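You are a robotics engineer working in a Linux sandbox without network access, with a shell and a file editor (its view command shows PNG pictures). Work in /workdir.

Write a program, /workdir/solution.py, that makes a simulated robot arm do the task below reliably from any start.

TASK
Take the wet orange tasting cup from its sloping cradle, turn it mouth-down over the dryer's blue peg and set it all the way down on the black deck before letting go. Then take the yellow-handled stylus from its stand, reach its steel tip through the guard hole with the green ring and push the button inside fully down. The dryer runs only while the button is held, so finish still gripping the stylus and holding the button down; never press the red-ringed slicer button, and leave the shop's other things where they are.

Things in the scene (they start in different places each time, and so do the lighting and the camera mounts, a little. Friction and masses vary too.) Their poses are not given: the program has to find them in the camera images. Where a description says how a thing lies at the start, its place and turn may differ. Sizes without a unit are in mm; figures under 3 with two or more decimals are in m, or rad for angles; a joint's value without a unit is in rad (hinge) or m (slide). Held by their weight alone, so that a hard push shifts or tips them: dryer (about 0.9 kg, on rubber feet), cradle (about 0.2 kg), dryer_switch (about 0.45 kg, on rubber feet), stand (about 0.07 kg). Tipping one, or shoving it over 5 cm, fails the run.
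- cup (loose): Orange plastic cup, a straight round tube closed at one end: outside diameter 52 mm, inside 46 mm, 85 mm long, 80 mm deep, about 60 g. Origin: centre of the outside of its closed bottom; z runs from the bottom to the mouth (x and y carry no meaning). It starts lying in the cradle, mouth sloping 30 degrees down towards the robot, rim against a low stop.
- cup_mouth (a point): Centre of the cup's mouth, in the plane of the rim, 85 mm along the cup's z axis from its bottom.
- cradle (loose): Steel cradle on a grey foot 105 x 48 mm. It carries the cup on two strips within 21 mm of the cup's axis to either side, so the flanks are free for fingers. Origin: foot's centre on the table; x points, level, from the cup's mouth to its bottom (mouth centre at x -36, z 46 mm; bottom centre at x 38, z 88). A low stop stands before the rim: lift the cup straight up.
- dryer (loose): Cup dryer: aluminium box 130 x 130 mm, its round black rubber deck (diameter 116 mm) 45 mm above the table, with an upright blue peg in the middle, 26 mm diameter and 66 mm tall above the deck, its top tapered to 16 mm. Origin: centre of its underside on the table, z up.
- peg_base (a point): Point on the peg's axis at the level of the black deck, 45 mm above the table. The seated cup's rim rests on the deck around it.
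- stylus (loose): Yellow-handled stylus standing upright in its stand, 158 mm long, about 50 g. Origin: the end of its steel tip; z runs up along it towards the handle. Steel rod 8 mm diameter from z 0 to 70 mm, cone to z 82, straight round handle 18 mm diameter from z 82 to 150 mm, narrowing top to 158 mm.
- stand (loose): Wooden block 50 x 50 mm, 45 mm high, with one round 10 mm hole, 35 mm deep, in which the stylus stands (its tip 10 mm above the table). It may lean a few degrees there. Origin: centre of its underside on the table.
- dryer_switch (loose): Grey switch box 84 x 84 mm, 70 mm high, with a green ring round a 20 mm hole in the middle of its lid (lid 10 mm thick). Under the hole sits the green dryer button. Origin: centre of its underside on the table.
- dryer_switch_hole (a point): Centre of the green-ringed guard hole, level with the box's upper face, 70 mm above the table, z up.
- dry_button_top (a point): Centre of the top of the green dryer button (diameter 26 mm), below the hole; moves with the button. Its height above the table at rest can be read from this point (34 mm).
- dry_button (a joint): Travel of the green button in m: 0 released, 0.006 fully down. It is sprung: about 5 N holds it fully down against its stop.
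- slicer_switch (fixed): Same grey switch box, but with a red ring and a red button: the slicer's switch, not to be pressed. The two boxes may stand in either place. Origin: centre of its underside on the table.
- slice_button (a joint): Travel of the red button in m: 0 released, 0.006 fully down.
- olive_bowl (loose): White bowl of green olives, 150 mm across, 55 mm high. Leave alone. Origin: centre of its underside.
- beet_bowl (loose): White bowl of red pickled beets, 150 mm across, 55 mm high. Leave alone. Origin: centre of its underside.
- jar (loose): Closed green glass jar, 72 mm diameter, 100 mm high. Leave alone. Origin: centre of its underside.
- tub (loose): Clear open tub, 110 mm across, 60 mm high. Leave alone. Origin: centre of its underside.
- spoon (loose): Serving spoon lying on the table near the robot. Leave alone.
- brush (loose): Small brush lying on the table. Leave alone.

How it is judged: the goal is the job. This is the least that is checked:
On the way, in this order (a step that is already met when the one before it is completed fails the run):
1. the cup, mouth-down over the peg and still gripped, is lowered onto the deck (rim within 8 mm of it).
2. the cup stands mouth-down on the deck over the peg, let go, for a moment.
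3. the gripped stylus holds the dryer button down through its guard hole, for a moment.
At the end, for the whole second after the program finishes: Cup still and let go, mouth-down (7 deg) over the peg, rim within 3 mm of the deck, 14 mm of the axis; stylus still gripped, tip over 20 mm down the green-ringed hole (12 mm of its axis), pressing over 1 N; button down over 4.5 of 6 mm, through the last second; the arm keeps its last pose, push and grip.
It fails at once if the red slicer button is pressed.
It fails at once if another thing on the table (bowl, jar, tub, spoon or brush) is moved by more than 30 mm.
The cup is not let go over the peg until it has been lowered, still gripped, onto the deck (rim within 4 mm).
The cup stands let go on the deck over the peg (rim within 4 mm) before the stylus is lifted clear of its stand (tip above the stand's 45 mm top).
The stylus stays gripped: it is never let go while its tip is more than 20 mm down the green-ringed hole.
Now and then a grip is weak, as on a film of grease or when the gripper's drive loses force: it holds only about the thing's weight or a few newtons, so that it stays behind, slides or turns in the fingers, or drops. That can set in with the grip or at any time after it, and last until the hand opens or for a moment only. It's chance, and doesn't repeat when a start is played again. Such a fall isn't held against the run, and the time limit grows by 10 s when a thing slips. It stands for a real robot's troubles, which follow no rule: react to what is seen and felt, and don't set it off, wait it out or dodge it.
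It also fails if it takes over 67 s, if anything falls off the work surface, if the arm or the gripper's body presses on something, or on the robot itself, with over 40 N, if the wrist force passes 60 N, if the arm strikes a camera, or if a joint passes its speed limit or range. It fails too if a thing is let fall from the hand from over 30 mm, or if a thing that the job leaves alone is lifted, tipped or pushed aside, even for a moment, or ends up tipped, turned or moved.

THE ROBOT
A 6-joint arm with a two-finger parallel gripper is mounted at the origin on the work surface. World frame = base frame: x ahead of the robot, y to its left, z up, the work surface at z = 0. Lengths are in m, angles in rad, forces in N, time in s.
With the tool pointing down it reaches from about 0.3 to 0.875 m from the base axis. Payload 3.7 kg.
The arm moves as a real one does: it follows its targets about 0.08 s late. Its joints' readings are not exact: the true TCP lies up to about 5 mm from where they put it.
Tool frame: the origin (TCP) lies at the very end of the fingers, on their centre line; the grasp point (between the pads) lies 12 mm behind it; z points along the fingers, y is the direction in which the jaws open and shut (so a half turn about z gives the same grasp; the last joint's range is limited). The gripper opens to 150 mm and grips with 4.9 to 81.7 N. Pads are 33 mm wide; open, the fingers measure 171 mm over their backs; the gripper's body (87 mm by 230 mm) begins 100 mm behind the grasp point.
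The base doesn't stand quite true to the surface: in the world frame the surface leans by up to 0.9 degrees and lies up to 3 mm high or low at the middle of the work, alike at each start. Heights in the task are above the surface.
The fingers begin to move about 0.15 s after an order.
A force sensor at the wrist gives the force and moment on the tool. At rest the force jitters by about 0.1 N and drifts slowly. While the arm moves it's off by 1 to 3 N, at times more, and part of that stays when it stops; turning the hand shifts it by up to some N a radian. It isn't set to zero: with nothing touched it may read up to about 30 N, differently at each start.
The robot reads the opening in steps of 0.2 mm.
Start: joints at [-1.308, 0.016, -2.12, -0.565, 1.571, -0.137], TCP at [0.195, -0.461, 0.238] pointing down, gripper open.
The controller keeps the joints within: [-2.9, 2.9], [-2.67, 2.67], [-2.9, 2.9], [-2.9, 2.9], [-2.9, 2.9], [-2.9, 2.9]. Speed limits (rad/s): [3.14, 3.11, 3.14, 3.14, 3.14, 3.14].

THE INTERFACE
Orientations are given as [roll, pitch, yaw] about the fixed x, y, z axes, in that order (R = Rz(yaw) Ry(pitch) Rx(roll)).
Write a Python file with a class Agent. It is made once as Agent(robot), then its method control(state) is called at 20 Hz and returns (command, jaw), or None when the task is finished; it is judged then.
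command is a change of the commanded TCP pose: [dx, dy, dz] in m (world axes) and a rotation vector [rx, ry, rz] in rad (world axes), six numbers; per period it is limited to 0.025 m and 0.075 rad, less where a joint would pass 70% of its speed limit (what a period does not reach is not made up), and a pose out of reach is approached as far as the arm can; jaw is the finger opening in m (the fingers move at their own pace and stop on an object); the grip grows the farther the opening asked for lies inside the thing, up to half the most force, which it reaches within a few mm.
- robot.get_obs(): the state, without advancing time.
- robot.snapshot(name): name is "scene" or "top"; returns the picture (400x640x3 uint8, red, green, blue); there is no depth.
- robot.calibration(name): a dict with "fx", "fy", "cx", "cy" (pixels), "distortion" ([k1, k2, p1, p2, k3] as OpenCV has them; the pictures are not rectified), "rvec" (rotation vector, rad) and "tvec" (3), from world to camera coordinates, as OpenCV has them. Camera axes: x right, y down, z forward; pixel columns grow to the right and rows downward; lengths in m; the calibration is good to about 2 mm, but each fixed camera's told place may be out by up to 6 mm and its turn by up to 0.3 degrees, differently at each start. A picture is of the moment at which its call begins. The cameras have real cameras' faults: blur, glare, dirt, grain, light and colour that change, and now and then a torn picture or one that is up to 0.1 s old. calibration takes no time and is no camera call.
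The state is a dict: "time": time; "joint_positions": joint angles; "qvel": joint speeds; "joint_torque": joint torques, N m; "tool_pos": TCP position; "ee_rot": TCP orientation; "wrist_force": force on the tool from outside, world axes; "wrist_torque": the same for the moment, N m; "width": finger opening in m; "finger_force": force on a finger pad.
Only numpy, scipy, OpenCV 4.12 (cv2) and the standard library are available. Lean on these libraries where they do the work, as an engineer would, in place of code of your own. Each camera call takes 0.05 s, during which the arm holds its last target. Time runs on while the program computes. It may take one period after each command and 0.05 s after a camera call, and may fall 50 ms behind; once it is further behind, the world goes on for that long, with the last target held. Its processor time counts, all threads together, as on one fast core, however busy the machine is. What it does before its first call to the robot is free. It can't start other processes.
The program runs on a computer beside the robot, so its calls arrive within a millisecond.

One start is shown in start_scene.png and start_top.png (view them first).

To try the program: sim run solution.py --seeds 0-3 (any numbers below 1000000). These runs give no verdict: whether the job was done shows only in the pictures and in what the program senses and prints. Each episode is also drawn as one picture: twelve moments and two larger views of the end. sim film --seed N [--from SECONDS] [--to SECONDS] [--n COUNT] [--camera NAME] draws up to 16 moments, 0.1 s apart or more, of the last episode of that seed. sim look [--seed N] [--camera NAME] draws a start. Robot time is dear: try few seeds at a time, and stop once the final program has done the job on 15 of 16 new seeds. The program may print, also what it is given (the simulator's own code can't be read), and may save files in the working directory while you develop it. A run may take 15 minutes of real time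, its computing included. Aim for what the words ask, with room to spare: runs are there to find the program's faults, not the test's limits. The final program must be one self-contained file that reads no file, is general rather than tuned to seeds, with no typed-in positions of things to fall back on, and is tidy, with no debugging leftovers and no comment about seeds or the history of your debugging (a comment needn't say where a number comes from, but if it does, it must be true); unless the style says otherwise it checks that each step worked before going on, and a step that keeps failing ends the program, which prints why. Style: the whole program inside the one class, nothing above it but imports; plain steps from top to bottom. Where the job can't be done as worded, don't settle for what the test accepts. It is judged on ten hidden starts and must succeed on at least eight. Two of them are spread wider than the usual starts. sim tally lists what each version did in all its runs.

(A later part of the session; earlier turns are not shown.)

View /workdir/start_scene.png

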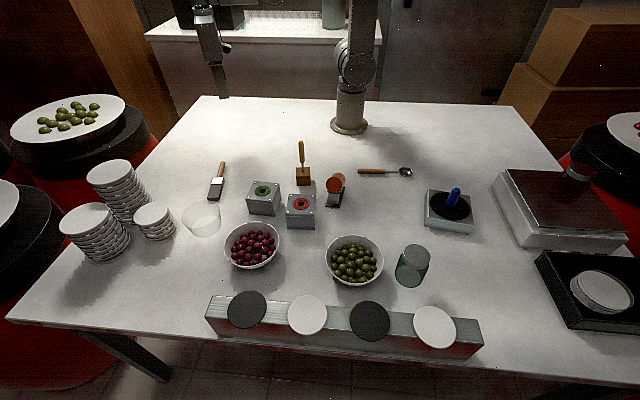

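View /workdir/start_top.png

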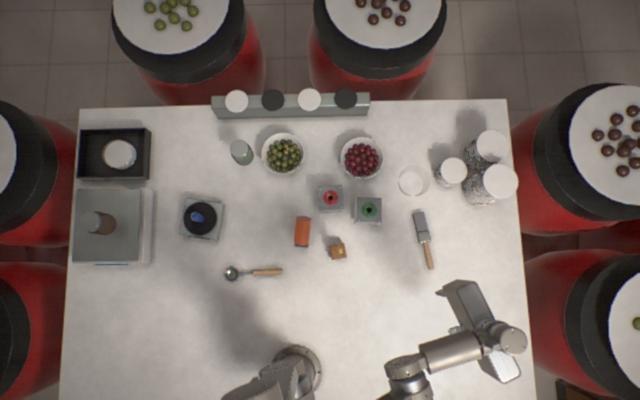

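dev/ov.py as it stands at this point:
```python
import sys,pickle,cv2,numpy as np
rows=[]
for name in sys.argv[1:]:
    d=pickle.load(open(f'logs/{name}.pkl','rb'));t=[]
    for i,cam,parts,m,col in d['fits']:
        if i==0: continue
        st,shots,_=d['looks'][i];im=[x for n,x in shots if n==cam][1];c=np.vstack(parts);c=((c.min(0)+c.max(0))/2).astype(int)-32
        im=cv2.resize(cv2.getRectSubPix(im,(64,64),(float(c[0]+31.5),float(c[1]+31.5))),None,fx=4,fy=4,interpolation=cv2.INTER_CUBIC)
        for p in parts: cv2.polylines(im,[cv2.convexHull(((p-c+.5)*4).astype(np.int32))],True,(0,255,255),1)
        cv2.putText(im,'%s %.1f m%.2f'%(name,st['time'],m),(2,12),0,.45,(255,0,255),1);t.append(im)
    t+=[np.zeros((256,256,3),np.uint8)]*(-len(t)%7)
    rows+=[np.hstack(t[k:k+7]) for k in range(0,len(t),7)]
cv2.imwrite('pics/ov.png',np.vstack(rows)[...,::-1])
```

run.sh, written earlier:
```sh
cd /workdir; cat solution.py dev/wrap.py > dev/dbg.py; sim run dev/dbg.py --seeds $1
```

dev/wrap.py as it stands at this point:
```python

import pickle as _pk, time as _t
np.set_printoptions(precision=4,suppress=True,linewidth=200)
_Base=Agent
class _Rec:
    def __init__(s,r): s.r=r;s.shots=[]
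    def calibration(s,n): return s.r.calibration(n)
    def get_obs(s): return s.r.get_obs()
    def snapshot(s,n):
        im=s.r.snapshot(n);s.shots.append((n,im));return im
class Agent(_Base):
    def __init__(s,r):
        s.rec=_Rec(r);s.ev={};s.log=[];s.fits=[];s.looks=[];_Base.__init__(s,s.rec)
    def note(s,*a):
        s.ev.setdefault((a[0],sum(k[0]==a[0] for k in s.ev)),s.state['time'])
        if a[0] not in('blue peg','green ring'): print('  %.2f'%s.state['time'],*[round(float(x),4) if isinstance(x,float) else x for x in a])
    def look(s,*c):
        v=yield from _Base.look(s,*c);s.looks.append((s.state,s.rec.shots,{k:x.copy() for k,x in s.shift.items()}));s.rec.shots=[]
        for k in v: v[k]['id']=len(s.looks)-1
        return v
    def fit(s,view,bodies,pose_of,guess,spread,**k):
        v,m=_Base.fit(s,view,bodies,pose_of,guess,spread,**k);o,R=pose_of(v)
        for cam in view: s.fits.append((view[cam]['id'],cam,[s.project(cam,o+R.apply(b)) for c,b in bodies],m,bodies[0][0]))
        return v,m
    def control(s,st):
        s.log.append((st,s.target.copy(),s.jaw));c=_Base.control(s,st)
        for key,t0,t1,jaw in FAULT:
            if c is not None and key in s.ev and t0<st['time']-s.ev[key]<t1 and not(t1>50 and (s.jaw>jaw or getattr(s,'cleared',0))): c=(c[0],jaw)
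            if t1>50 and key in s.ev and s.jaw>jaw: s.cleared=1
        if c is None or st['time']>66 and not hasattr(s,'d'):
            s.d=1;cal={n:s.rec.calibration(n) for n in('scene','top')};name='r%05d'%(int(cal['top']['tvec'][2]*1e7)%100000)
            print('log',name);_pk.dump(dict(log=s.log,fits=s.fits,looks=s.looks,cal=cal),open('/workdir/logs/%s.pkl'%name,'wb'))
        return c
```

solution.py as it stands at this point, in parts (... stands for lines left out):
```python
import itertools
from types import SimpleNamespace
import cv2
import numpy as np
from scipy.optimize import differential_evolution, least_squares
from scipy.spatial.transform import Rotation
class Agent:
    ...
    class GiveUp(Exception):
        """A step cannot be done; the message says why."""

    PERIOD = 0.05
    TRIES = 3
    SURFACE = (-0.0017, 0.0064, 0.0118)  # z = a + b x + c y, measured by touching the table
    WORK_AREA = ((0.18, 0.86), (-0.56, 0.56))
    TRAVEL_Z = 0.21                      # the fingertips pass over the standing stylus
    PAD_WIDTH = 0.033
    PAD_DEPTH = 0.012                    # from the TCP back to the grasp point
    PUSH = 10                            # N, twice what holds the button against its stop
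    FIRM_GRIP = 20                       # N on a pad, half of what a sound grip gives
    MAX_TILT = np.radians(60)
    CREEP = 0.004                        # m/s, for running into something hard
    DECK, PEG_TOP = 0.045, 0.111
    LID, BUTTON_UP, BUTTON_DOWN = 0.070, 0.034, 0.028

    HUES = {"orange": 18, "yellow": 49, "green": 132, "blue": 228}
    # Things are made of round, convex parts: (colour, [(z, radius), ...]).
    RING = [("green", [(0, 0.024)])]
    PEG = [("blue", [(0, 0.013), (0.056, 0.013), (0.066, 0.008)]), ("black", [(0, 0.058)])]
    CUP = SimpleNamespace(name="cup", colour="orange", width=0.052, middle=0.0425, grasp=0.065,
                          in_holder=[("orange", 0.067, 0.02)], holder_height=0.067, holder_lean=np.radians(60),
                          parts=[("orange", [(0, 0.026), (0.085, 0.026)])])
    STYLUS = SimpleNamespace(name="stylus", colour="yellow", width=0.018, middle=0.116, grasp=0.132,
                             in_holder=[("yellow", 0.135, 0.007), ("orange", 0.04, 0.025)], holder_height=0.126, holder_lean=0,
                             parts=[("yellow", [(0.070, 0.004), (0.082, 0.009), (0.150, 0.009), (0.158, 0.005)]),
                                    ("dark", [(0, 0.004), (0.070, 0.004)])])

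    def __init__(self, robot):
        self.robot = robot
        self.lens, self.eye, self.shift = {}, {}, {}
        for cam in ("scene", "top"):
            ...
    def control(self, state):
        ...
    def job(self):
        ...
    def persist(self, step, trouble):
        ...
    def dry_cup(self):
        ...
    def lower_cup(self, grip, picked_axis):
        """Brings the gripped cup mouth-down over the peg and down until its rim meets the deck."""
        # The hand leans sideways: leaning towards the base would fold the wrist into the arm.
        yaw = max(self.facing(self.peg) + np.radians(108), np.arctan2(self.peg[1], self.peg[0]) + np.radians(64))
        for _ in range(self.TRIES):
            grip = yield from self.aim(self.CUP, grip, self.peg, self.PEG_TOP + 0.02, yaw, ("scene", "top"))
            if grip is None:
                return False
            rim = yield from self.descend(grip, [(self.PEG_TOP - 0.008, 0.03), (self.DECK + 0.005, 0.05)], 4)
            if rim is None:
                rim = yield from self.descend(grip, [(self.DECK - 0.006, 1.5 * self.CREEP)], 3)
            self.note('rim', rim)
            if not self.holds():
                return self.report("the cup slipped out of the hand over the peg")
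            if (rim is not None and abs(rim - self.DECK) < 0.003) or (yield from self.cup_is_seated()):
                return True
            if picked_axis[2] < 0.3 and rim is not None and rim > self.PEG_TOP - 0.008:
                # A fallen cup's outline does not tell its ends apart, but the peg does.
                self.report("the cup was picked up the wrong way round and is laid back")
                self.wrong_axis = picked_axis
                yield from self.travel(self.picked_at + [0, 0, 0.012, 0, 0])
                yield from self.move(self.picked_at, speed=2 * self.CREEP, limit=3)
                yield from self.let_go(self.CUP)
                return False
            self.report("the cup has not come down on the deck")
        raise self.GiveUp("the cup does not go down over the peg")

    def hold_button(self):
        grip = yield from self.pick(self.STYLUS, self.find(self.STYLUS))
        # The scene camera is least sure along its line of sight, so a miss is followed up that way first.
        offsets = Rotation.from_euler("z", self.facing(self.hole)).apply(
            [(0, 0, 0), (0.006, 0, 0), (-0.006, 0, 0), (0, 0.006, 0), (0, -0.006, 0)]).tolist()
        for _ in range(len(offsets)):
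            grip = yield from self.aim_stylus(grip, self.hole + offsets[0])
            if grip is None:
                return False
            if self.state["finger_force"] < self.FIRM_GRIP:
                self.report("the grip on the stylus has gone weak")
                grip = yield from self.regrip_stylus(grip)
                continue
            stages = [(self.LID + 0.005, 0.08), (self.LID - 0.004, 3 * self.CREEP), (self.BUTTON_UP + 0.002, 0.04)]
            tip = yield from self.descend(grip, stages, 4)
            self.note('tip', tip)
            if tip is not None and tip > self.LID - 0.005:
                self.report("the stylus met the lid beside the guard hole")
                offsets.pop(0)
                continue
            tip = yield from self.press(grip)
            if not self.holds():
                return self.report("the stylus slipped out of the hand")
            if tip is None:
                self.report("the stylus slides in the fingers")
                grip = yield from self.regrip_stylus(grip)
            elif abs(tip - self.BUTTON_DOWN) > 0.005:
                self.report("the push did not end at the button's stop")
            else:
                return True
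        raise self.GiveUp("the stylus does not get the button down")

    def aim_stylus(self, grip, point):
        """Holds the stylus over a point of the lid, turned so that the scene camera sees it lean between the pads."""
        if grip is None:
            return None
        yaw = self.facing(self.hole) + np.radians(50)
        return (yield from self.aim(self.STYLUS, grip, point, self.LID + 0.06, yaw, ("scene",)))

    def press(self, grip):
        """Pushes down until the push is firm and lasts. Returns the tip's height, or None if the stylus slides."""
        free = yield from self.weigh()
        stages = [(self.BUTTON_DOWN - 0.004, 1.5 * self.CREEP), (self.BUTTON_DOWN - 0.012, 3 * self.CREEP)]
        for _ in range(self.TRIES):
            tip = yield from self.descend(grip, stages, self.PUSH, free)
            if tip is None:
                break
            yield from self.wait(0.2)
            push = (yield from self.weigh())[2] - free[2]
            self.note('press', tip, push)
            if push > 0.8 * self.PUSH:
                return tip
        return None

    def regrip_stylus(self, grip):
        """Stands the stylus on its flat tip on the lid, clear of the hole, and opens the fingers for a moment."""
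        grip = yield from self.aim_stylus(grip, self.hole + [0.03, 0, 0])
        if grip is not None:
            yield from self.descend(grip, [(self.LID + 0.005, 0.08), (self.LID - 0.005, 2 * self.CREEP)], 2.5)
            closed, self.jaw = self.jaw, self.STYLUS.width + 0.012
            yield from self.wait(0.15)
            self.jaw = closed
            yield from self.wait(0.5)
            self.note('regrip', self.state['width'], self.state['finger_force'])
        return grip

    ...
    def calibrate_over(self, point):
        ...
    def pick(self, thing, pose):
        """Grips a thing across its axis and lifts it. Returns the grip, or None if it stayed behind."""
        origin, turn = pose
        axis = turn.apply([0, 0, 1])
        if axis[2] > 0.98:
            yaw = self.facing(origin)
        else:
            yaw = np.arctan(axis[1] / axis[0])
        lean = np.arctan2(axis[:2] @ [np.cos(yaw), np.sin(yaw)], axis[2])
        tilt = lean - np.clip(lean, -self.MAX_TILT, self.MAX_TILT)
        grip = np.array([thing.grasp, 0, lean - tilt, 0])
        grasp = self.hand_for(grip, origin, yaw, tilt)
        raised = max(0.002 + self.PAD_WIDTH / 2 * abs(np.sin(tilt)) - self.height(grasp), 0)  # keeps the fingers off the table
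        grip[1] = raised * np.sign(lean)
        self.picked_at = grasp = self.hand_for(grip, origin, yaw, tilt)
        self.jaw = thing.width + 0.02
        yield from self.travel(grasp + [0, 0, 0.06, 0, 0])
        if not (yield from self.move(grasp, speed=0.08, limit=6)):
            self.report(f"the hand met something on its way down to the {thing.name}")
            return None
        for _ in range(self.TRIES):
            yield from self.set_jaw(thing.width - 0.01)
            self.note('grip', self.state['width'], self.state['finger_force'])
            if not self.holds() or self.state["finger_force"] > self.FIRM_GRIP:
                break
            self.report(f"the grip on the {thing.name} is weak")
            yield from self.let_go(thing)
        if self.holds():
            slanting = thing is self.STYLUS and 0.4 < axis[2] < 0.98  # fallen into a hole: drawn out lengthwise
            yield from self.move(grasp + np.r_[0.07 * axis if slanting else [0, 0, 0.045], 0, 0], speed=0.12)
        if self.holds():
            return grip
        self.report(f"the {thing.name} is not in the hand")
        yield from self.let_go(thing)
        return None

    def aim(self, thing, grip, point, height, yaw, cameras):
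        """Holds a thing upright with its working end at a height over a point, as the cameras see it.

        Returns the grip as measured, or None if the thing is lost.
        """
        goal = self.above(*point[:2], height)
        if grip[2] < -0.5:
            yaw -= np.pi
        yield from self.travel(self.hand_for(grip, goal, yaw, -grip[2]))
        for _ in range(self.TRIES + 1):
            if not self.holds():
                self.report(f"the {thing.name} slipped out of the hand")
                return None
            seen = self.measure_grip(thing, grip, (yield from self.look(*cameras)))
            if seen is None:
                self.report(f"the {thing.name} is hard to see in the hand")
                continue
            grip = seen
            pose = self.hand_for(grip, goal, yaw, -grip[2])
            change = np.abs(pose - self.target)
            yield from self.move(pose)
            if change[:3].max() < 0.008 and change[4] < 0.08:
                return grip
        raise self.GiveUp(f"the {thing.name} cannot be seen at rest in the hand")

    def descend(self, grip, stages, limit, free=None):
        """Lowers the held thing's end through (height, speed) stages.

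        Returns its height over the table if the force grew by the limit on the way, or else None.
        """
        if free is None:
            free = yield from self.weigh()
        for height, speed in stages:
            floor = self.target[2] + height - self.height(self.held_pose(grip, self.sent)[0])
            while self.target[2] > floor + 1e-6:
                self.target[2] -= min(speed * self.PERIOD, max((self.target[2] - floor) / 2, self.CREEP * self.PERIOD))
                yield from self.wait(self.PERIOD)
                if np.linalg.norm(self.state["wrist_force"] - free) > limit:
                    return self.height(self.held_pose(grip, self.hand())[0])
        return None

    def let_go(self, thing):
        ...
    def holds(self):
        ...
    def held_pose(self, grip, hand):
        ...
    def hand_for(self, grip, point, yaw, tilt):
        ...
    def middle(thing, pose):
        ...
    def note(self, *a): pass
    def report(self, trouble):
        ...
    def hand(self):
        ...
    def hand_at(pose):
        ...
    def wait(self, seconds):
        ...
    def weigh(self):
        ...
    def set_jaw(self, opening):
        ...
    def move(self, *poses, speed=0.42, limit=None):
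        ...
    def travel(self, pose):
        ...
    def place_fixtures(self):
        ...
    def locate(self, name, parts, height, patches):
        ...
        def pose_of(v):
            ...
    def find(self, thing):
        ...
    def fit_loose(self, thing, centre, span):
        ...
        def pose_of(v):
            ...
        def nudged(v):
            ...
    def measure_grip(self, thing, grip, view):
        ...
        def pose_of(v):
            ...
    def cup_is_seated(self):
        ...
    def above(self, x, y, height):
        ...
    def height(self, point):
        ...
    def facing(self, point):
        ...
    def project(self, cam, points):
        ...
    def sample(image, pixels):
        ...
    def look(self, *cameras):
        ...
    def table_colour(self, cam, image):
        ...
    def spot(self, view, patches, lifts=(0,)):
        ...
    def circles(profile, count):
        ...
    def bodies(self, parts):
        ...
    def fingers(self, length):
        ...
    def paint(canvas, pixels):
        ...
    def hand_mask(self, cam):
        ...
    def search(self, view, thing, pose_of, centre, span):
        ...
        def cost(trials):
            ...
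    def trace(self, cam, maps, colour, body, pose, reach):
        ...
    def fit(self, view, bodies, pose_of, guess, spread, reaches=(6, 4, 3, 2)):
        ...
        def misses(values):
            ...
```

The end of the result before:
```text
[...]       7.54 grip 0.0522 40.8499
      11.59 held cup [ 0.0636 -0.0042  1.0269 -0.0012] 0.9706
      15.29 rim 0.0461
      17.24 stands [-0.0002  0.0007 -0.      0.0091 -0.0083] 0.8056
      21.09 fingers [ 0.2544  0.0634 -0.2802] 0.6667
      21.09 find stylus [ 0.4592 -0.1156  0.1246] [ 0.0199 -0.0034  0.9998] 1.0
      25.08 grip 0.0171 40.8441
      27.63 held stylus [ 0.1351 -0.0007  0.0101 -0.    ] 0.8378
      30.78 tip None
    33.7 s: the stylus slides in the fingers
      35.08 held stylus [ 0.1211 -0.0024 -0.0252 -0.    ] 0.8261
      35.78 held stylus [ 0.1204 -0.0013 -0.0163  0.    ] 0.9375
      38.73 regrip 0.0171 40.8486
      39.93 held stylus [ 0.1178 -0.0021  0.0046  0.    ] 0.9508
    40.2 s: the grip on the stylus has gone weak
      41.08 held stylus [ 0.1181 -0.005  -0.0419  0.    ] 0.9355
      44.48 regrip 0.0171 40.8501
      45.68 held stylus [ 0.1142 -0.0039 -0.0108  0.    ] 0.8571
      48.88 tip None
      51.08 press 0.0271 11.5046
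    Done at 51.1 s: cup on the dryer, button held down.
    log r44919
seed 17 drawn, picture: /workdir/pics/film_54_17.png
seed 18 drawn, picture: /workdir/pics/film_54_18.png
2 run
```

```bash
cd /workdir; python3 - <<'E'
w=open('/workdir/dev/wrap.py').read()
w=w.replace("key in s.ev and s.jaw>jaw: s.cleared=1","key in s.ev and (s.jaw>jaw or all(l[0]['finger_force']<.01 for l in s.log[-3:])): s.cleared=1")
open('/workdir/dev/wrap.py','w').write(w)
E
sh dev/run.sh 19 "(('grip',0),0.6,99,0.0524)"
sh dev/run.sh 20 "(('held',0),0.8,1.2,0.06)" "
_hb=Agent.hold_button
def hb(s):
    s.hole=s.hole+[.009,0,0]
    return (yield from _hb(s))
Agent.hold_button=hb"
sh dev/run.sh 21 "(('grip',1),1.25,1.6,0.026)"; sh dev/run.sh 22-23 "(('grip',0),1.7,2.1,0.06)"
```

```text
seed 19: ran (33.61 s, 0.46 s of it while the program computed)
  peaks (forces smoothed over 0.04 s; joint_speed as a share of its limit): {'wrist_N': 11.37, 'joint_speed': 0.46}
  printed:
      3.33 fingers [-1.5301  5.5183  1.9247] 0.7879
      3.33 find cup [ 0.4716 -0.0272  0.0678] [ 0.8561 -0.1422  0.4969] 0.9655
      6.45 grip 0.0522 40.8233
      10.80 held cup [ 0.0656 -0.0025  1.0317  0.0007] 1.0
      14.75 rim 0.045
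      16.70 stands [-0.0017 -0.0001 -0.0012  0.0067 -0.0018] 1.0
      20.40 fingers [ 0.5172  0.6111 -0.808 ] 0.7524
      20.40 find stylus [ 0.4217 -0.1521  0.1273] [-0.0223 -0.0073  0.9997] 0.9865
      24.36 grip 0.0171 40.7732
      27.01 held stylus [ 0.1366 -0.0025 -0.0182  0.    ] 0.9605
      30.16 tip None
      32.31 press 0.0275 11.8537
    Done at 32.3 s: cup on the dryer, button held down.
    log r57634
seed 19 drawn, picture: /workdir/pics/film_55_19.png
1 run
seed 20: ran (55.21 s, 1.01 s of it while the program computed)
  peaks (forces smoothed over 0.04 s; joint_speed as a share of its limit): {'wrist_N': 17.77, 'joint_speed': 0.47}
  printed:
      3.39 fingers [ 0.6952  3.3356 -0.9757] 0.7788
      3.39 find cup [ 0.4908 -0.016   0.0662] [0.8132 0.2594 0.5209] 0.98
      7.03 grip 0.0522 40.8488
      10.93 held cup [ 0.0641 -0.0019  1.0361  0.0002] 0.9884
      12.93 rim 0.0838
    12.9 s: the cup slipped out of the hand over the peg
      17.12 find cup [ 0.5045 -0.0151  0.067 ] [ 0.9327 -0.0292  0.3596] 0.1847
      17.12 find cup [0.5458 0.214  0.0898] [ 0.0085 -0.0079  0.9999] 0.879
      17.12 find cup [0.5458 0.214  0.0898] [ 0.0084 -0.0074  0.9999] 0.879
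      22.79 grip 0.051 40.7865
      26.54 held cup [0.0643 0.0007 0.0057 0.0011] 1.0
      30.44 rim 0.0445
      32.44 stands [-0.0019  0.0005 -0.0033  0.0138 -0.006 ] 0.845
      35.59 fingers [-0.0484  0.236  -0.116 ] 0.7748
      35.59 find stylus [ 0.4528 -0.184   0.1246] [-0.004  -0.0106  0.9999] 0.9231
      39.66 grip 0.0171 40.8493
      42.56 held stylus [ 0.1338 -0.0001 -0.008   0.    ] 0.9506
      44.51 tip 0.069
    44.5 s: the stylus met the lid beside the guard hole
      45.61 held stylus [ 0.1334 -0.0002 -0.0094  0.    ] 0.9639
      47.46 tip 0.0695
    47.5 s: the stylus met the lid beside the guard hole
      48.56 held stylus [ 0.1339 -0.0002 -0.0102  0.    ] 0.9625
      51.61 tip None
      53.91 press 0.0269 10.8273
    Done at 53.9 s: cup on the dryer, button held down.
    log r14523
seed 20 drawn, picture: /workdir/pics/film_56_20.png
1 run
seed 21: ran (45.91 s, 1.01 s of it while the program computed)
  peaks (forces smoothed over 0.04 s; joint_speed as a share of its limit): {'wrist_N': 11.0, 'joint_speed': 0.55}
  printed:
      3.47 fingers [-0.8989  2.0842  1.1176] 0.7255
      3.47 find cup [ 0.4906 -0.0037  0.0676] [ 0.7962 -0.3396  0.5007] 1.0
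      6.47 grip 0.0522 40.8464
      11.03 held cup [ 0.0648 -0.0013  1.0303 -0.0006] 0.9
      14.78 rim 0.0459
      16.73 stands [-0.0005  0.0007  0.0015  0.0163 -0.0002] 0.675
      20.28 fingers [ 1.9802  0.0578 -2.2621] 0.7383
      20.28 find stylus [ 0.3843 -0.212   0.1242] [-0.0187 -0.009   0.9998] 1.0
      24.31 grip 0.0171 40.8399
    26.8 s: the stylus slipped out of the hand
      30.26 find stylus [ 0.3781 -0.2188  0.0814] [ 0.2698 -0.015   0.9628] 0.3944
      30.26 find stylus [ 0.458  -0.3593  0.0053] [ 0.6825 -0.7306  0.0177] 1.0
      30.26 find stylus [ 0.458  -0.3593  0.0054] [ 0.6855 -0.7277  0.0236] 1.0
      34.51 grip 0.0168 40.85
      39.31 held stylus [0.1326 0.0105 1.0559 0.    ] 0.939
      42.41 tip None
      44.61 press 0.027 11.666
    Done at 44.6 s: cup on the dryer, button held down.
    log r32539
seed 21 drawn, picture: /workdir/pics/film_57_21.png
1 run
seed 22: ran (21.78 s, 0.53 s of it while the program computed)
  peaks (forces smoothed over 0.04 s; joint_speed as a share of its limit): {'wrist_N': 2.41, 'joint_speed': 0.7}
  printed:
      3.73 fingers [-1.2104  5.9671  2.0379] 0.7619
      3.73 find cup [0.5433 0.0426 0.0685] [0.8367 0.1849 0.5155] 0.9412
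      7.37 grip 0.0522 40.8496
    10.9 s: the cup slipped out of the hand
      14.92 find cup [0.5764 0.0415 0.0444] [0.9461 0.1162 0.3024] 0.3418
      14.92 find cup [0.7075 0.32   0.0329] [0.7244 0.6894 0.0046] 0.9583
      14.92 find cup [0.7075 0.32   0.0329] [0.7252 0.6885 0.0055] 0.9635
      19.28 resync [-0.0208 -0.0173 -0.0048] 0.0316
      19.73 resync [-0.0118 -0.0143 -0.0009] 0.0308
      20.18 resync [-0.0073 -0.0095 -0.0018] 0.0221
    Stopped at 20.5 s: the arm cannot reach the pose it needs
    log r34823
seed 23: ran (19.62 s, 0.68 s of it while the program computed)
  peaks (forces smoothed over 0.04 s; joint_speed as a share of its limit): {'wrist_N': 51.75, 'joint_speed': 0.43}
  printed:
      3.54 fingers [-0.1279  3.7247  0.2976] 0.7736
      3.54 find cup [0.5314 0.0049 0.0675] [ 0.8252 -0.2431  0.5098] 0.9276
      6.66 grip 0.0522 40.8461
    10.7 s: the cup slipped out of the hand
      14.66 find cup [0.5102 0.0048 0.0489] [ 0.8683 -0.162   0.4689] 0.1419
      14.66 find cup [0.7209 0.1366 0.0323] [0.1681 0.9831 0.073 ] 0.8191
      14.66 find cup [0.7004 0.1254 0.0091] [ 0.614  -0.083   0.7849] 0.4897
    Stopped at 18.3 s: the hand ran into something
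    log r75945
seed 22 drawn, picture: /workdir/pics/film_59_22.png
seed 23 drawn, picture: /workdir/pics/film_59_23.png
2 run
```

View /workdir/pics/film_59_23.png

View /workdir/pics/film_57_21.png

```bash
cd /workdir; python3 dev/ov.py r34823 r75945 r59922;python3 - <<'E'
import pickle,numpy as np
np.set_printoptions(precision=4,suppress=True,linewidth=200)
d=pickle.load(open('logs/r57634.pkl','rb'))
print([round(l[0]['finger_force'],1) for l in d['log'] if 6.4<l[0]['time']<15.5][::4])
d=pickle.load(open('logs/r34823.pkl','rb'))
for st,tg,j in d['log'][-80::8]: print(st['time'],tg,st['joint_positions'])
E
```

View /workdir/pics/ov.png

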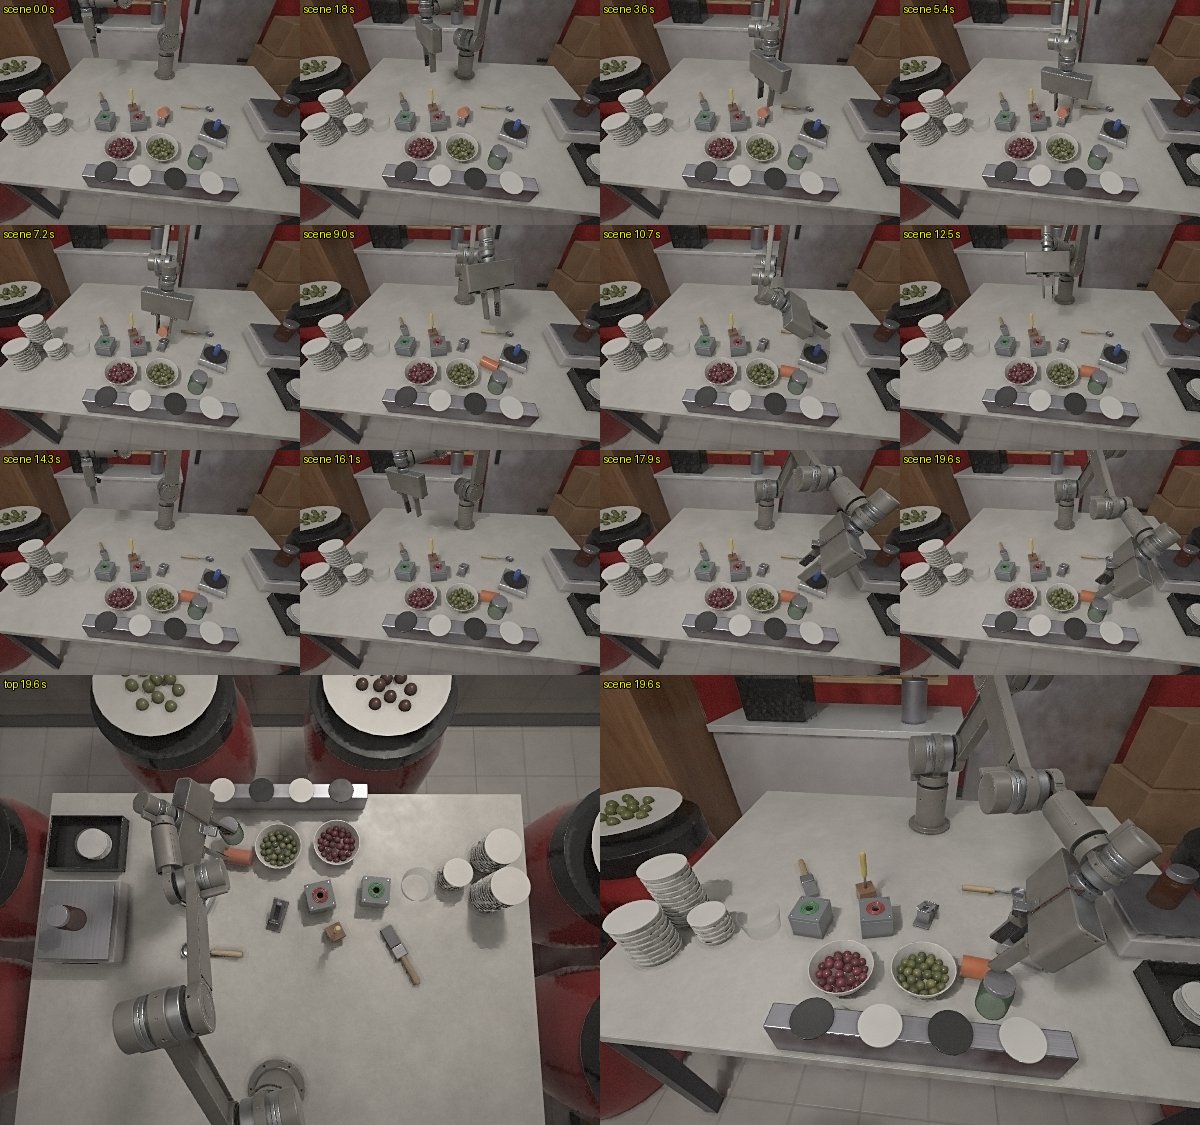

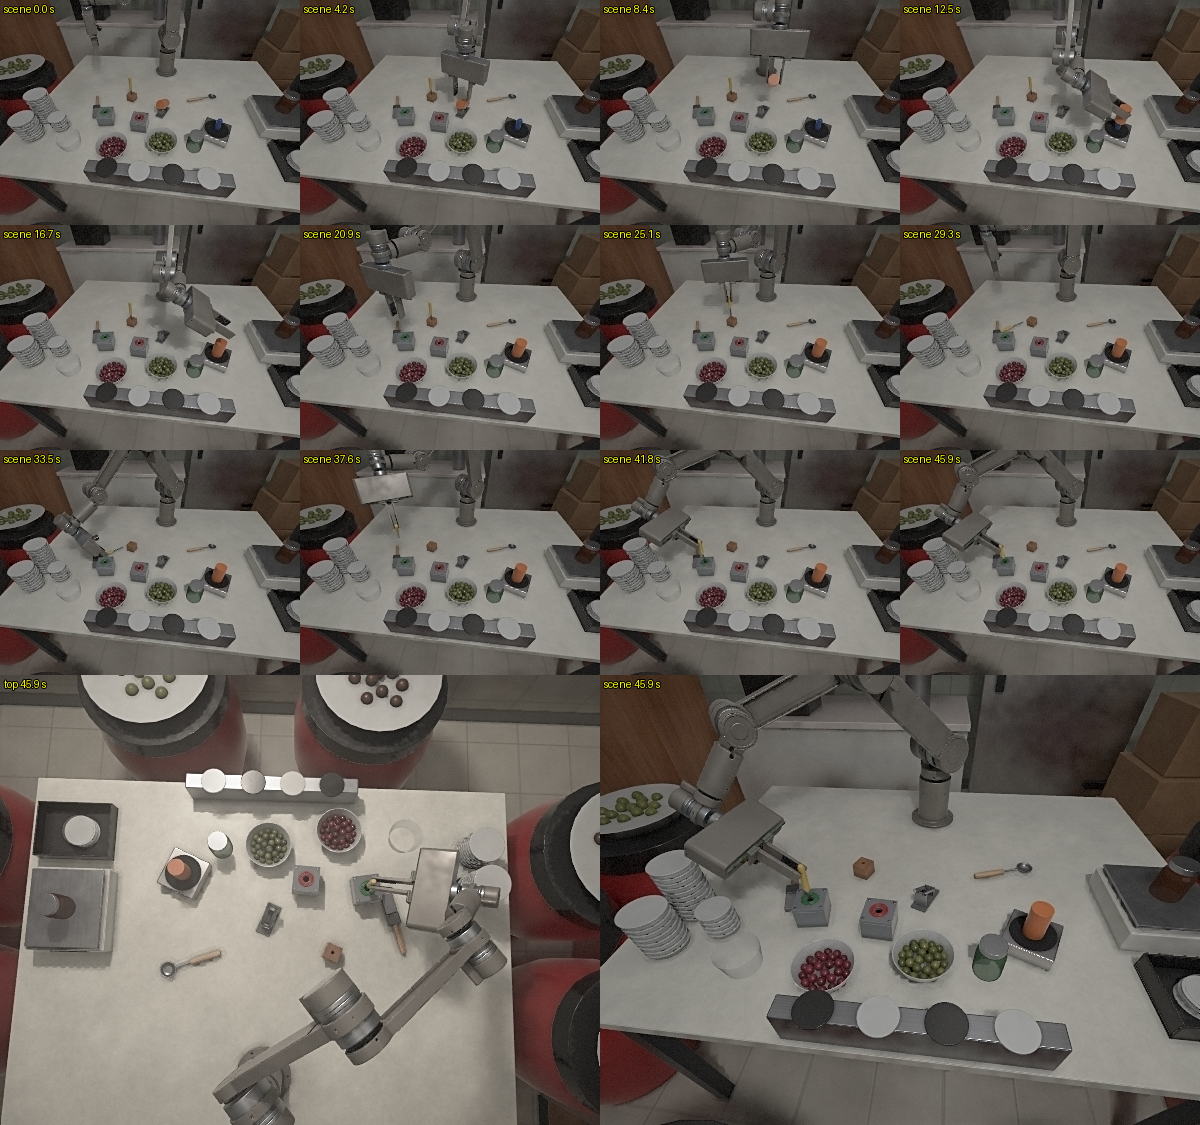

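```text
[40.8, 40.8, 40.8, 40.8, 40.8, 13.0, 12.9, 12.9, 12.9, 12.9, 12.9, 12.9, 12.9, 12.9, 12.9, 12.9, 13.0, 13.0, 13.0, 13.0, 13.0, 13.0, 13.0, 13.0, 13.0, 13.0, 13.0, 13.0, 13.0, 13.0, 13.0, 13.0, 13.0, 13.0, 13.0, 13.0, 13.0, 13.0, 13.0, 13.0, 13.1, 13.1, 0.0, 0.0]
16.5333 [ 0.3664 -0.2009  0.2287 -0.5389  0.1696] [-0.721  -0.114  -2.1663 -0.3319  1.5517 -0.1244]
16.9333 [ 0.4575 -0.0636  0.2239 -0.2039  0.2595] [-0.3401  0.0248 -2.004  -0.219   1.5516 -0.0746]
17.3333 [0.5486 0.0737 0.2191 0.1309 0.3494] [-0.0192  0.2819 -1.67   -0.0514  1.5403 -0.0879]
17.7333 [0.6293 0.1953 0.2148 0.4276 0.429 ] [ 0.2019  0.5907 -1.179   0.2087  1.4993 -0.1632]
18.1333 [0.6893 0.2858 0.2116 0.6483 0.4882] [ 0.3365  0.9516 -0.4983  0.5823  1.4437 -0.2496]
18.5333 [0.7183 0.3295 0.1947 0.755  0.5169] [ 0.3863  1.2065  0.0025  0.8342  1.4106 -0.2976]
18.9333 [0.7196 0.3314 0.0988 0.7595 0.5181] [ 0.3929  1.5379  0.4823  0.9831  1.4057 -0.3043]
19.3333 [0.7196 0.3314 0.0826 0.7595 0.5181] [ 0.3926  1.6143  0.56    0.9844  1.4057 -0.3043]
19.7333 [0.7196 0.3314 0.0826 0.7595 0.5181] [ 0.3925  1.5657  0.453   0.9265  1.4041 -0.3058]
20.1333 [0.7196 0.3314 0.0826 0.7595 0.5181] [ 0.3965  1.5212  0.3424  0.8694  1.4027 -0.3072]
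```

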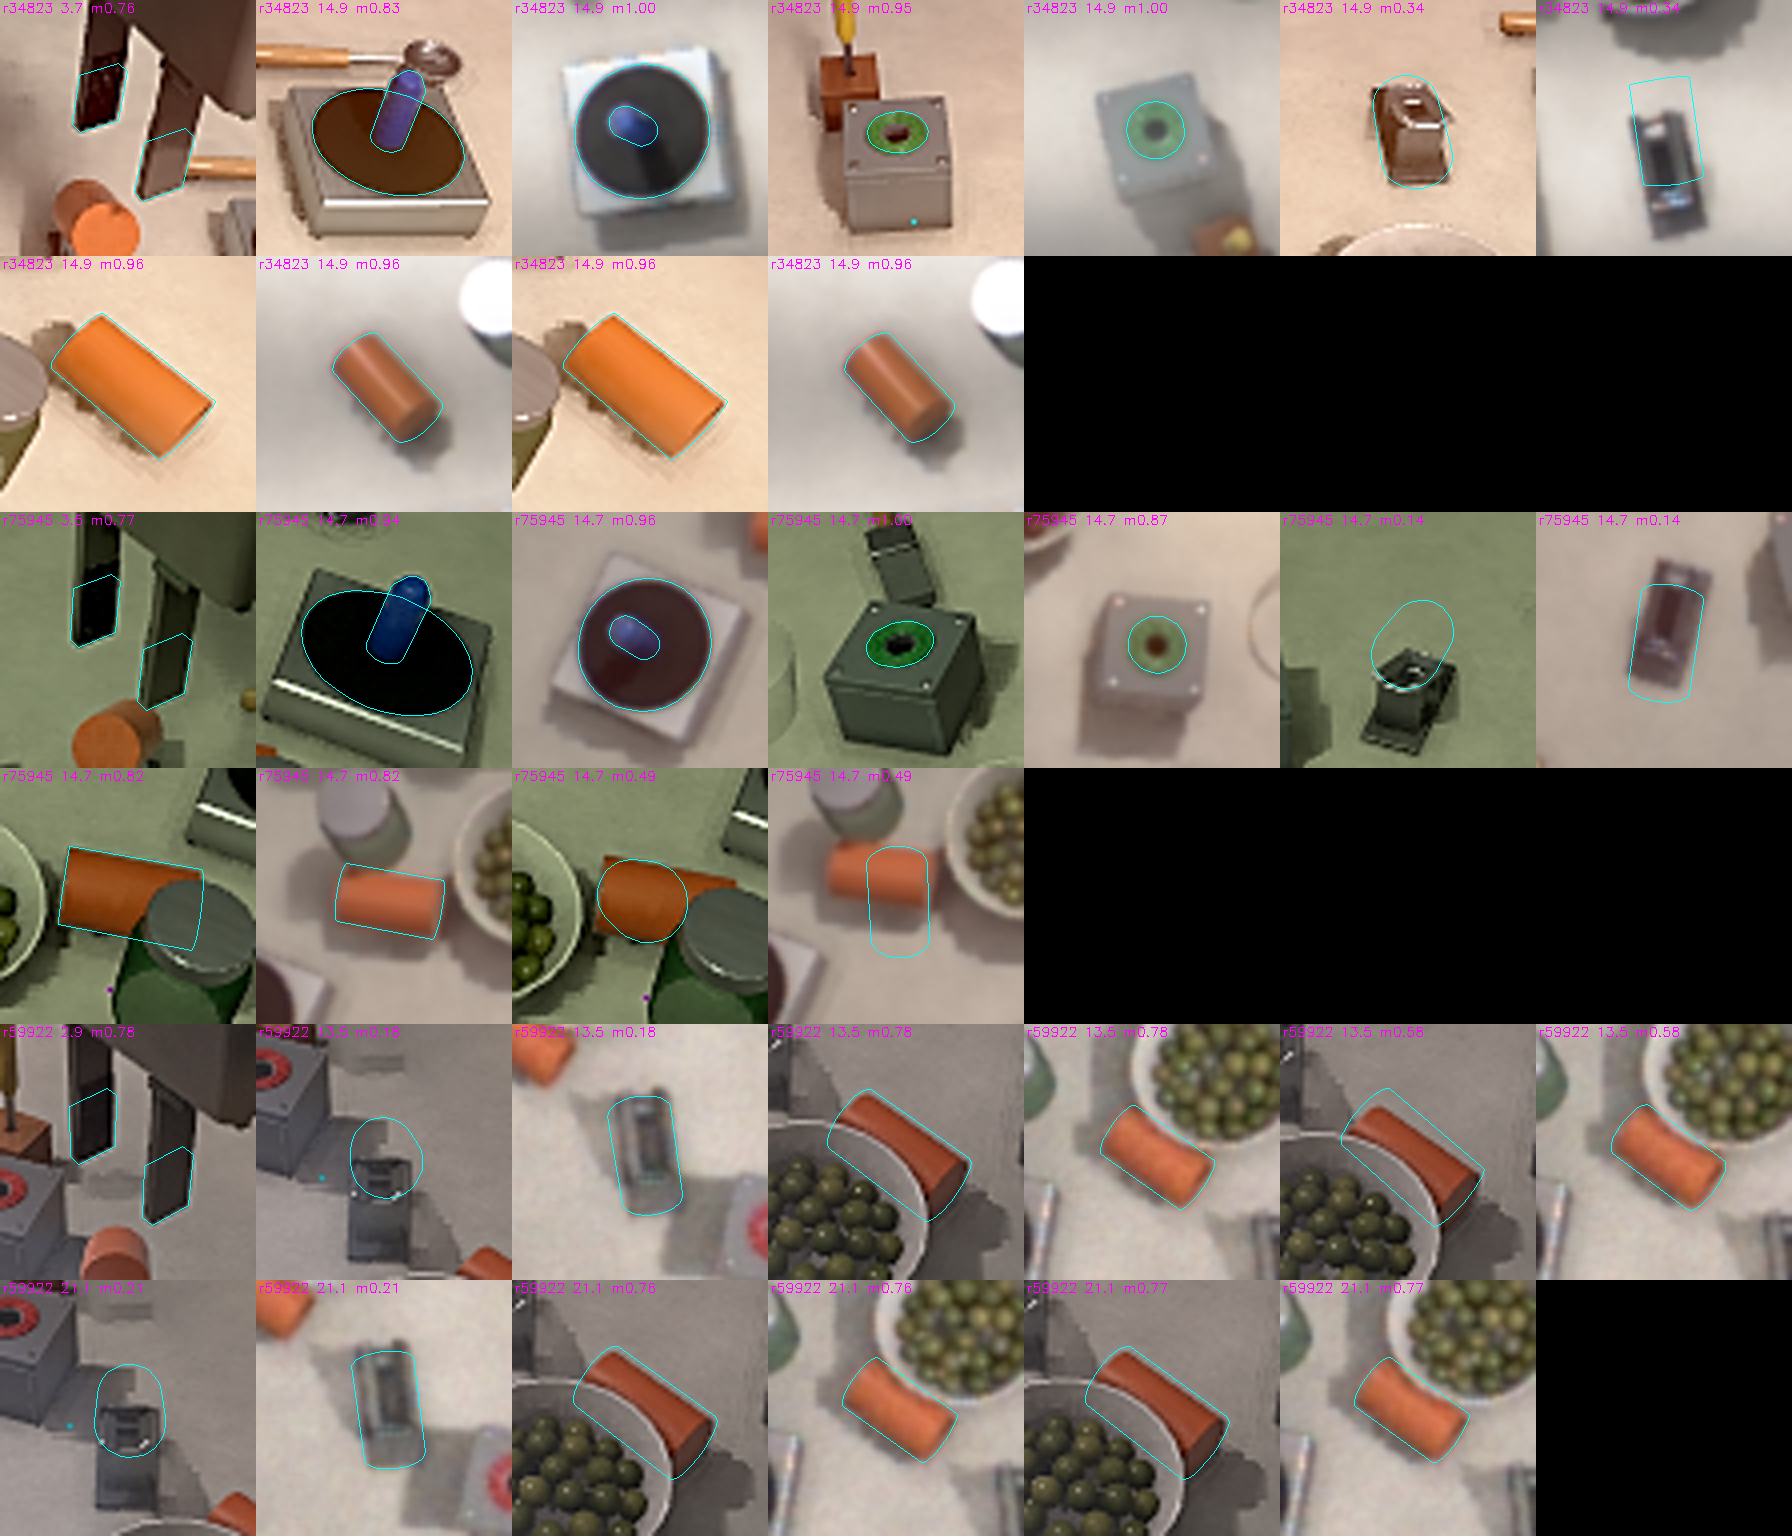

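```bash
cd /workdir; python3 - <<'E'
exec(open('dev/ed.py').read())
between("        # The hand leans sideways","        for _ in range(self.TRIES):\n            grip = yield from self.aim(self.CUP","")
rep('self.PEG_TOP + 0.02, yaw, ("scene", "top"))','self.PEG_TOP + 0.035)')
rep("rim = yield from self.descend(grip, [(self.PEG_TOP - 0.008, 0.03), (self.DECK + 0.005, 0.05)], 4)","stages = [(self.PEG_TOP + 0.006, 0.07), (self.PEG_TOP - 0.008, 0.025), (self.DECK + 0.005, 0.05)]\n            rim = yield from self.descend(grip, stages, 4)")
between("    def aim_stylus","    def press(","")
rep("grip = yield from self.aim_stylus(grip, self.hole + offsets[0])","grip = yield from self.aim(self.STYLUS, grip, self.hole + offsets[0], self.LID + 0.06)")
rep("grip = yield from self.aim_stylus(grip, self.hole + [0.03, 0, 0])","grip = yield from self.aim(self.STYLUS, grip, self.hole + [0.03, 0, 0], self.LID + 0.06)")
rep('''        for _ in range(len(offsets)):
            grip =''','''        for _ in range(len(offsets)):
            if grip is not None:
                grip =''')
rep("def aim(self, thing, grip, point, height, yaw, cameras):","def aim(self, thing, grip, point, height):")
rep('''        if grip[2] < -0.5:
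            yaw -= np.pi
''','''        yaw = self.holding_yaw(point, grip[2])
''')
rep("(yield from self.look(*cameras))","(yield from self.look(*thing.watched_by))")
rep("grasp=0.065,\n","grasp=0.065,\n                          watched_by=(\"scene\", \"top\"),\n")
rep("grasp=0.132,\n","grasp=0.132,\n                             watched_by=(\"scene\",),\n")
rep("    def descend(",'''    def holding_yaw(self, point, angle):
        """The yaw for holding a thing upright over a point, so that the scene camera sees how it lies in the pads."""
        if abs(angle) < 0.35:
            return self.facing(point) + np.radians(50)
        # A tilted hand leans sideways, over the table's middle: leaning towards the base folds the wrist into the arm.
        side = np.copysign(1, point[1])
        yaw = side * max(side * self.facing(point) + np.radians(108), abs(np.arctan2(point[1], point[0])) + np.radians(64))
        return yaw if angle > 0 else yaw - side * np.pi

    def descend(''')
between("        self.jaw = thing.width + 0.02\n        yield from self.travel(grasp","        for _ in range(self.TRIES):\n            yield from self.set_jaw",'''        wrist = grasp[:3] + self.hand_at(grasp)[1].apply([0, 0, self.WRIST_LENGTH])
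        if not 0.3 < np.hypot(*wrist[:2]) < 0.86:
            raise self.GiveUp(f"the {thing.name} lies out of reach")

        self.jaw = thing.width + 0.02
        ready = np.r_[grasp[:2], max(grasp[2] + 0.06, 0.125), grasp[3:]]
        yield from self.travel(ready)
        if not (yield from self.move(grasp, speed=0.08, limit=4)):
            yield from self.move(np.r_[ready[:2], self.target[2] + 0.03, ready[3:]], limit=np.inf)
            raise self.GiveUp(f"something is in the way of the fingers round the {thing.name}")
''')
rep("    PAD_WIDTH =","    WRIST_LENGTH = 0.277                 # from the TCP back to the wrist's centre\n    PAD_WIDTH =")
save()
E
sh dev/run.sh 24 "(('grip',0),0.9,99,0.05285)"; sh dev/run.sh 21 "(('grip',1),1.25,1.6,0.026)"
sh dev/run.sh 15 "" "
_dc=Agent.dry_cup
def dc(s):
    if s.view is s.first_view:
        g=yield from s.pick(s.CUP,s.find(s.CUP));p=s.hand_for(g,s.above(.5,.16,.027),0,np.radians(30))
        yield from s.travel(p+[0,0,.01,0,0]);yield from s.move(p,speed=.01,limit=3);yield from s.let_go(s.CUP);s.wrong_axis=np.array([1.,0,0]);return False
    r=yield from _dc(s)
    if r: raise s.GiveUp('test over, cup seated')
Agent.dry_cup=dc"
```

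```text
seed 24: ran (34.35 s, 0.4 s of it while the program computed)
  peaks (forces smoothed over 0.04 s; joint_speed as a share of its limit): {'wrist_N': 11.31, 'joint_speed': 0.52}
  printed:
      3.45 fingers [ 2.0269  6.1146 -2.8017] 0.7745
      3.45 find cup [ 0.5115 -0.0139  0.0684] [ 0.8213 -0.2767  0.4989] 1.0
      6.47 grip 0.0522 40.8478
      10.97 held cup [ 0.0663 -0.0021  1.0371  0.001 ] 1.0
      15.32 rim 0.0441
      17.27 stands [-0.0015  0.0004 -0.0016  0.0244  0.0101] 1.0
      20.92 fingers [ 0.6397  0.2409 -0.956 ] 0.7677
      20.92 find stylus [ 0.4822 -0.1166  0.1279] [-0.0359 -0.0232  0.9991] 1.0
      24.80 grip 0.0171 40.8401
      27.60 held stylus [ 0.1357 -0.0008  0.0029 -0.    ] 0.9863
      30.85 tip None
      33.05 press 0.0271 11.3393
    Done at 33.0 s: cup on the dryer, button held down.
    log r96501
seed 24 drawn, picture: /workdir/pics/film_60_24.png
1 run
seed 21: ran (46.37 s, 1.02 s of it while the program computed)
  peaks (forces smoothed over 0.04 s; joint_speed as a share of its limit): {'wrist_N': 10.37, 'joint_speed': 0.6}
  printed:
      3.47 fingers [-0.8989  2.0842  1.1176] 0.7255
      3.47 find cup [ 0.4906 -0.0037  0.0676] [ 0.7962 -0.3396  0.5007] 1.0
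      6.47 grip 0.0522 40.8464
      10.97 held cup [ 0.0657 -0.0015  1.0376 -0.0003] 0.875
      15.07 rim 0.0449
      17.02 stands [-0.0016  0.001   0.0007  0.0203  0.0183] 0.7167
      20.52 fingers [ 1.8843  0.0226 -2.1321] 0.7383
      20.52 find stylus [ 0.3844 -0.212   0.1241] [-0.0154 -0.0092  0.9998] 1.0
      24.54 grip 0.0171 40.8438
    27.0 s: the stylus slipped out of the hand
      30.49 find stylus [ 0.3836 -0.2084  0.0962] [-0.0149  0.0188  0.9997] 0.3194
      30.49 find stylus [ 0.4612 -0.3571  0.0055] [ 0.6669 -0.744   0.0407] 1.0
      30.49 find stylus [ 0.4613 -0.3571  0.0055] [ 0.668  -0.743   0.0408] 1.0
      35.82 grip 0.0168 40.8486
      39.52 held stylus [0.1329 0.013  1.0931 0.    ] 0.9213
      42.77 tip None
      45.07 press 0.0278 10.931
    Done at 45.1 s: cup on the dryer, button held down.
    log r32539
seed 21 drawn, picture: /workdir/pics/film_61_21.png
1 run
seed 15: ran (58.13 s, 1.33 s of it while the program computed)
  peaks (forces smoothed over 0.04 s; joint_speed as a share of its limit): {'wrist_N': 9.13, 'joint_speed': 0.56}
  printed:
      3.75 fingers [ 0.9276  4.4506 -0.5747] 0.7652
      3.75 find cup [0.5873 0.0345 0.0681] [ 0.8582 -0.0407  0.5117] 0.9806
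      7.12 grip 0.0522 40.825
      16.07 find cup [0.5819 0.0264 0.0738] [ 0.8458 -0.0871  0.5263] 0.2143
      16.07 find cup [0.5431 0.1586 0.0291] [-0.9996  0.0142 -0.0244] 1.0
      16.07 find cup [0.5431 0.1586 0.0291] [ 0.9995 -0.0161  0.0266] 1.0
      22.43 grip 0.0524 40.6163
      27.03 held cup [ 0.0653  0.0036 -1.02   -0.0002] 1.0
      28.53 rim 0.1097
      28.98 stands [-0.0061 -0.0042  0.0452 -0.1495  0.1423] 0.5636
    29.0 s: the cup was picked up the wrong way round and is laid back
      39.43 find cup [0.58   0.0259 0.079 ] [ 0.8371 -0.0972  0.5383] 0.2667
      39.43 find cup [0.5436 0.1572 0.0294] [0.9994 0.0024 0.0346] 1.0
      39.43 find cup [0.5447 0.1567 0.0312] [-0.7245 -0.1611  0.6702] 0.8512
      45.88 grip 0.0522 40.838
      50.48 held cup [ 0.0664 -0.0024  1.0612  0.0002] 1.0
      54.78 rim 0.0441
      56.73 stands [-0.0021  0.002  -0.0013  0.0282  0.0039] 1.0
    Stopped at 56.4 s: test over, cup seated
    log r47267
seed 15 drawn, picture: /workdir/pics/film_62_15.png
1 run
```

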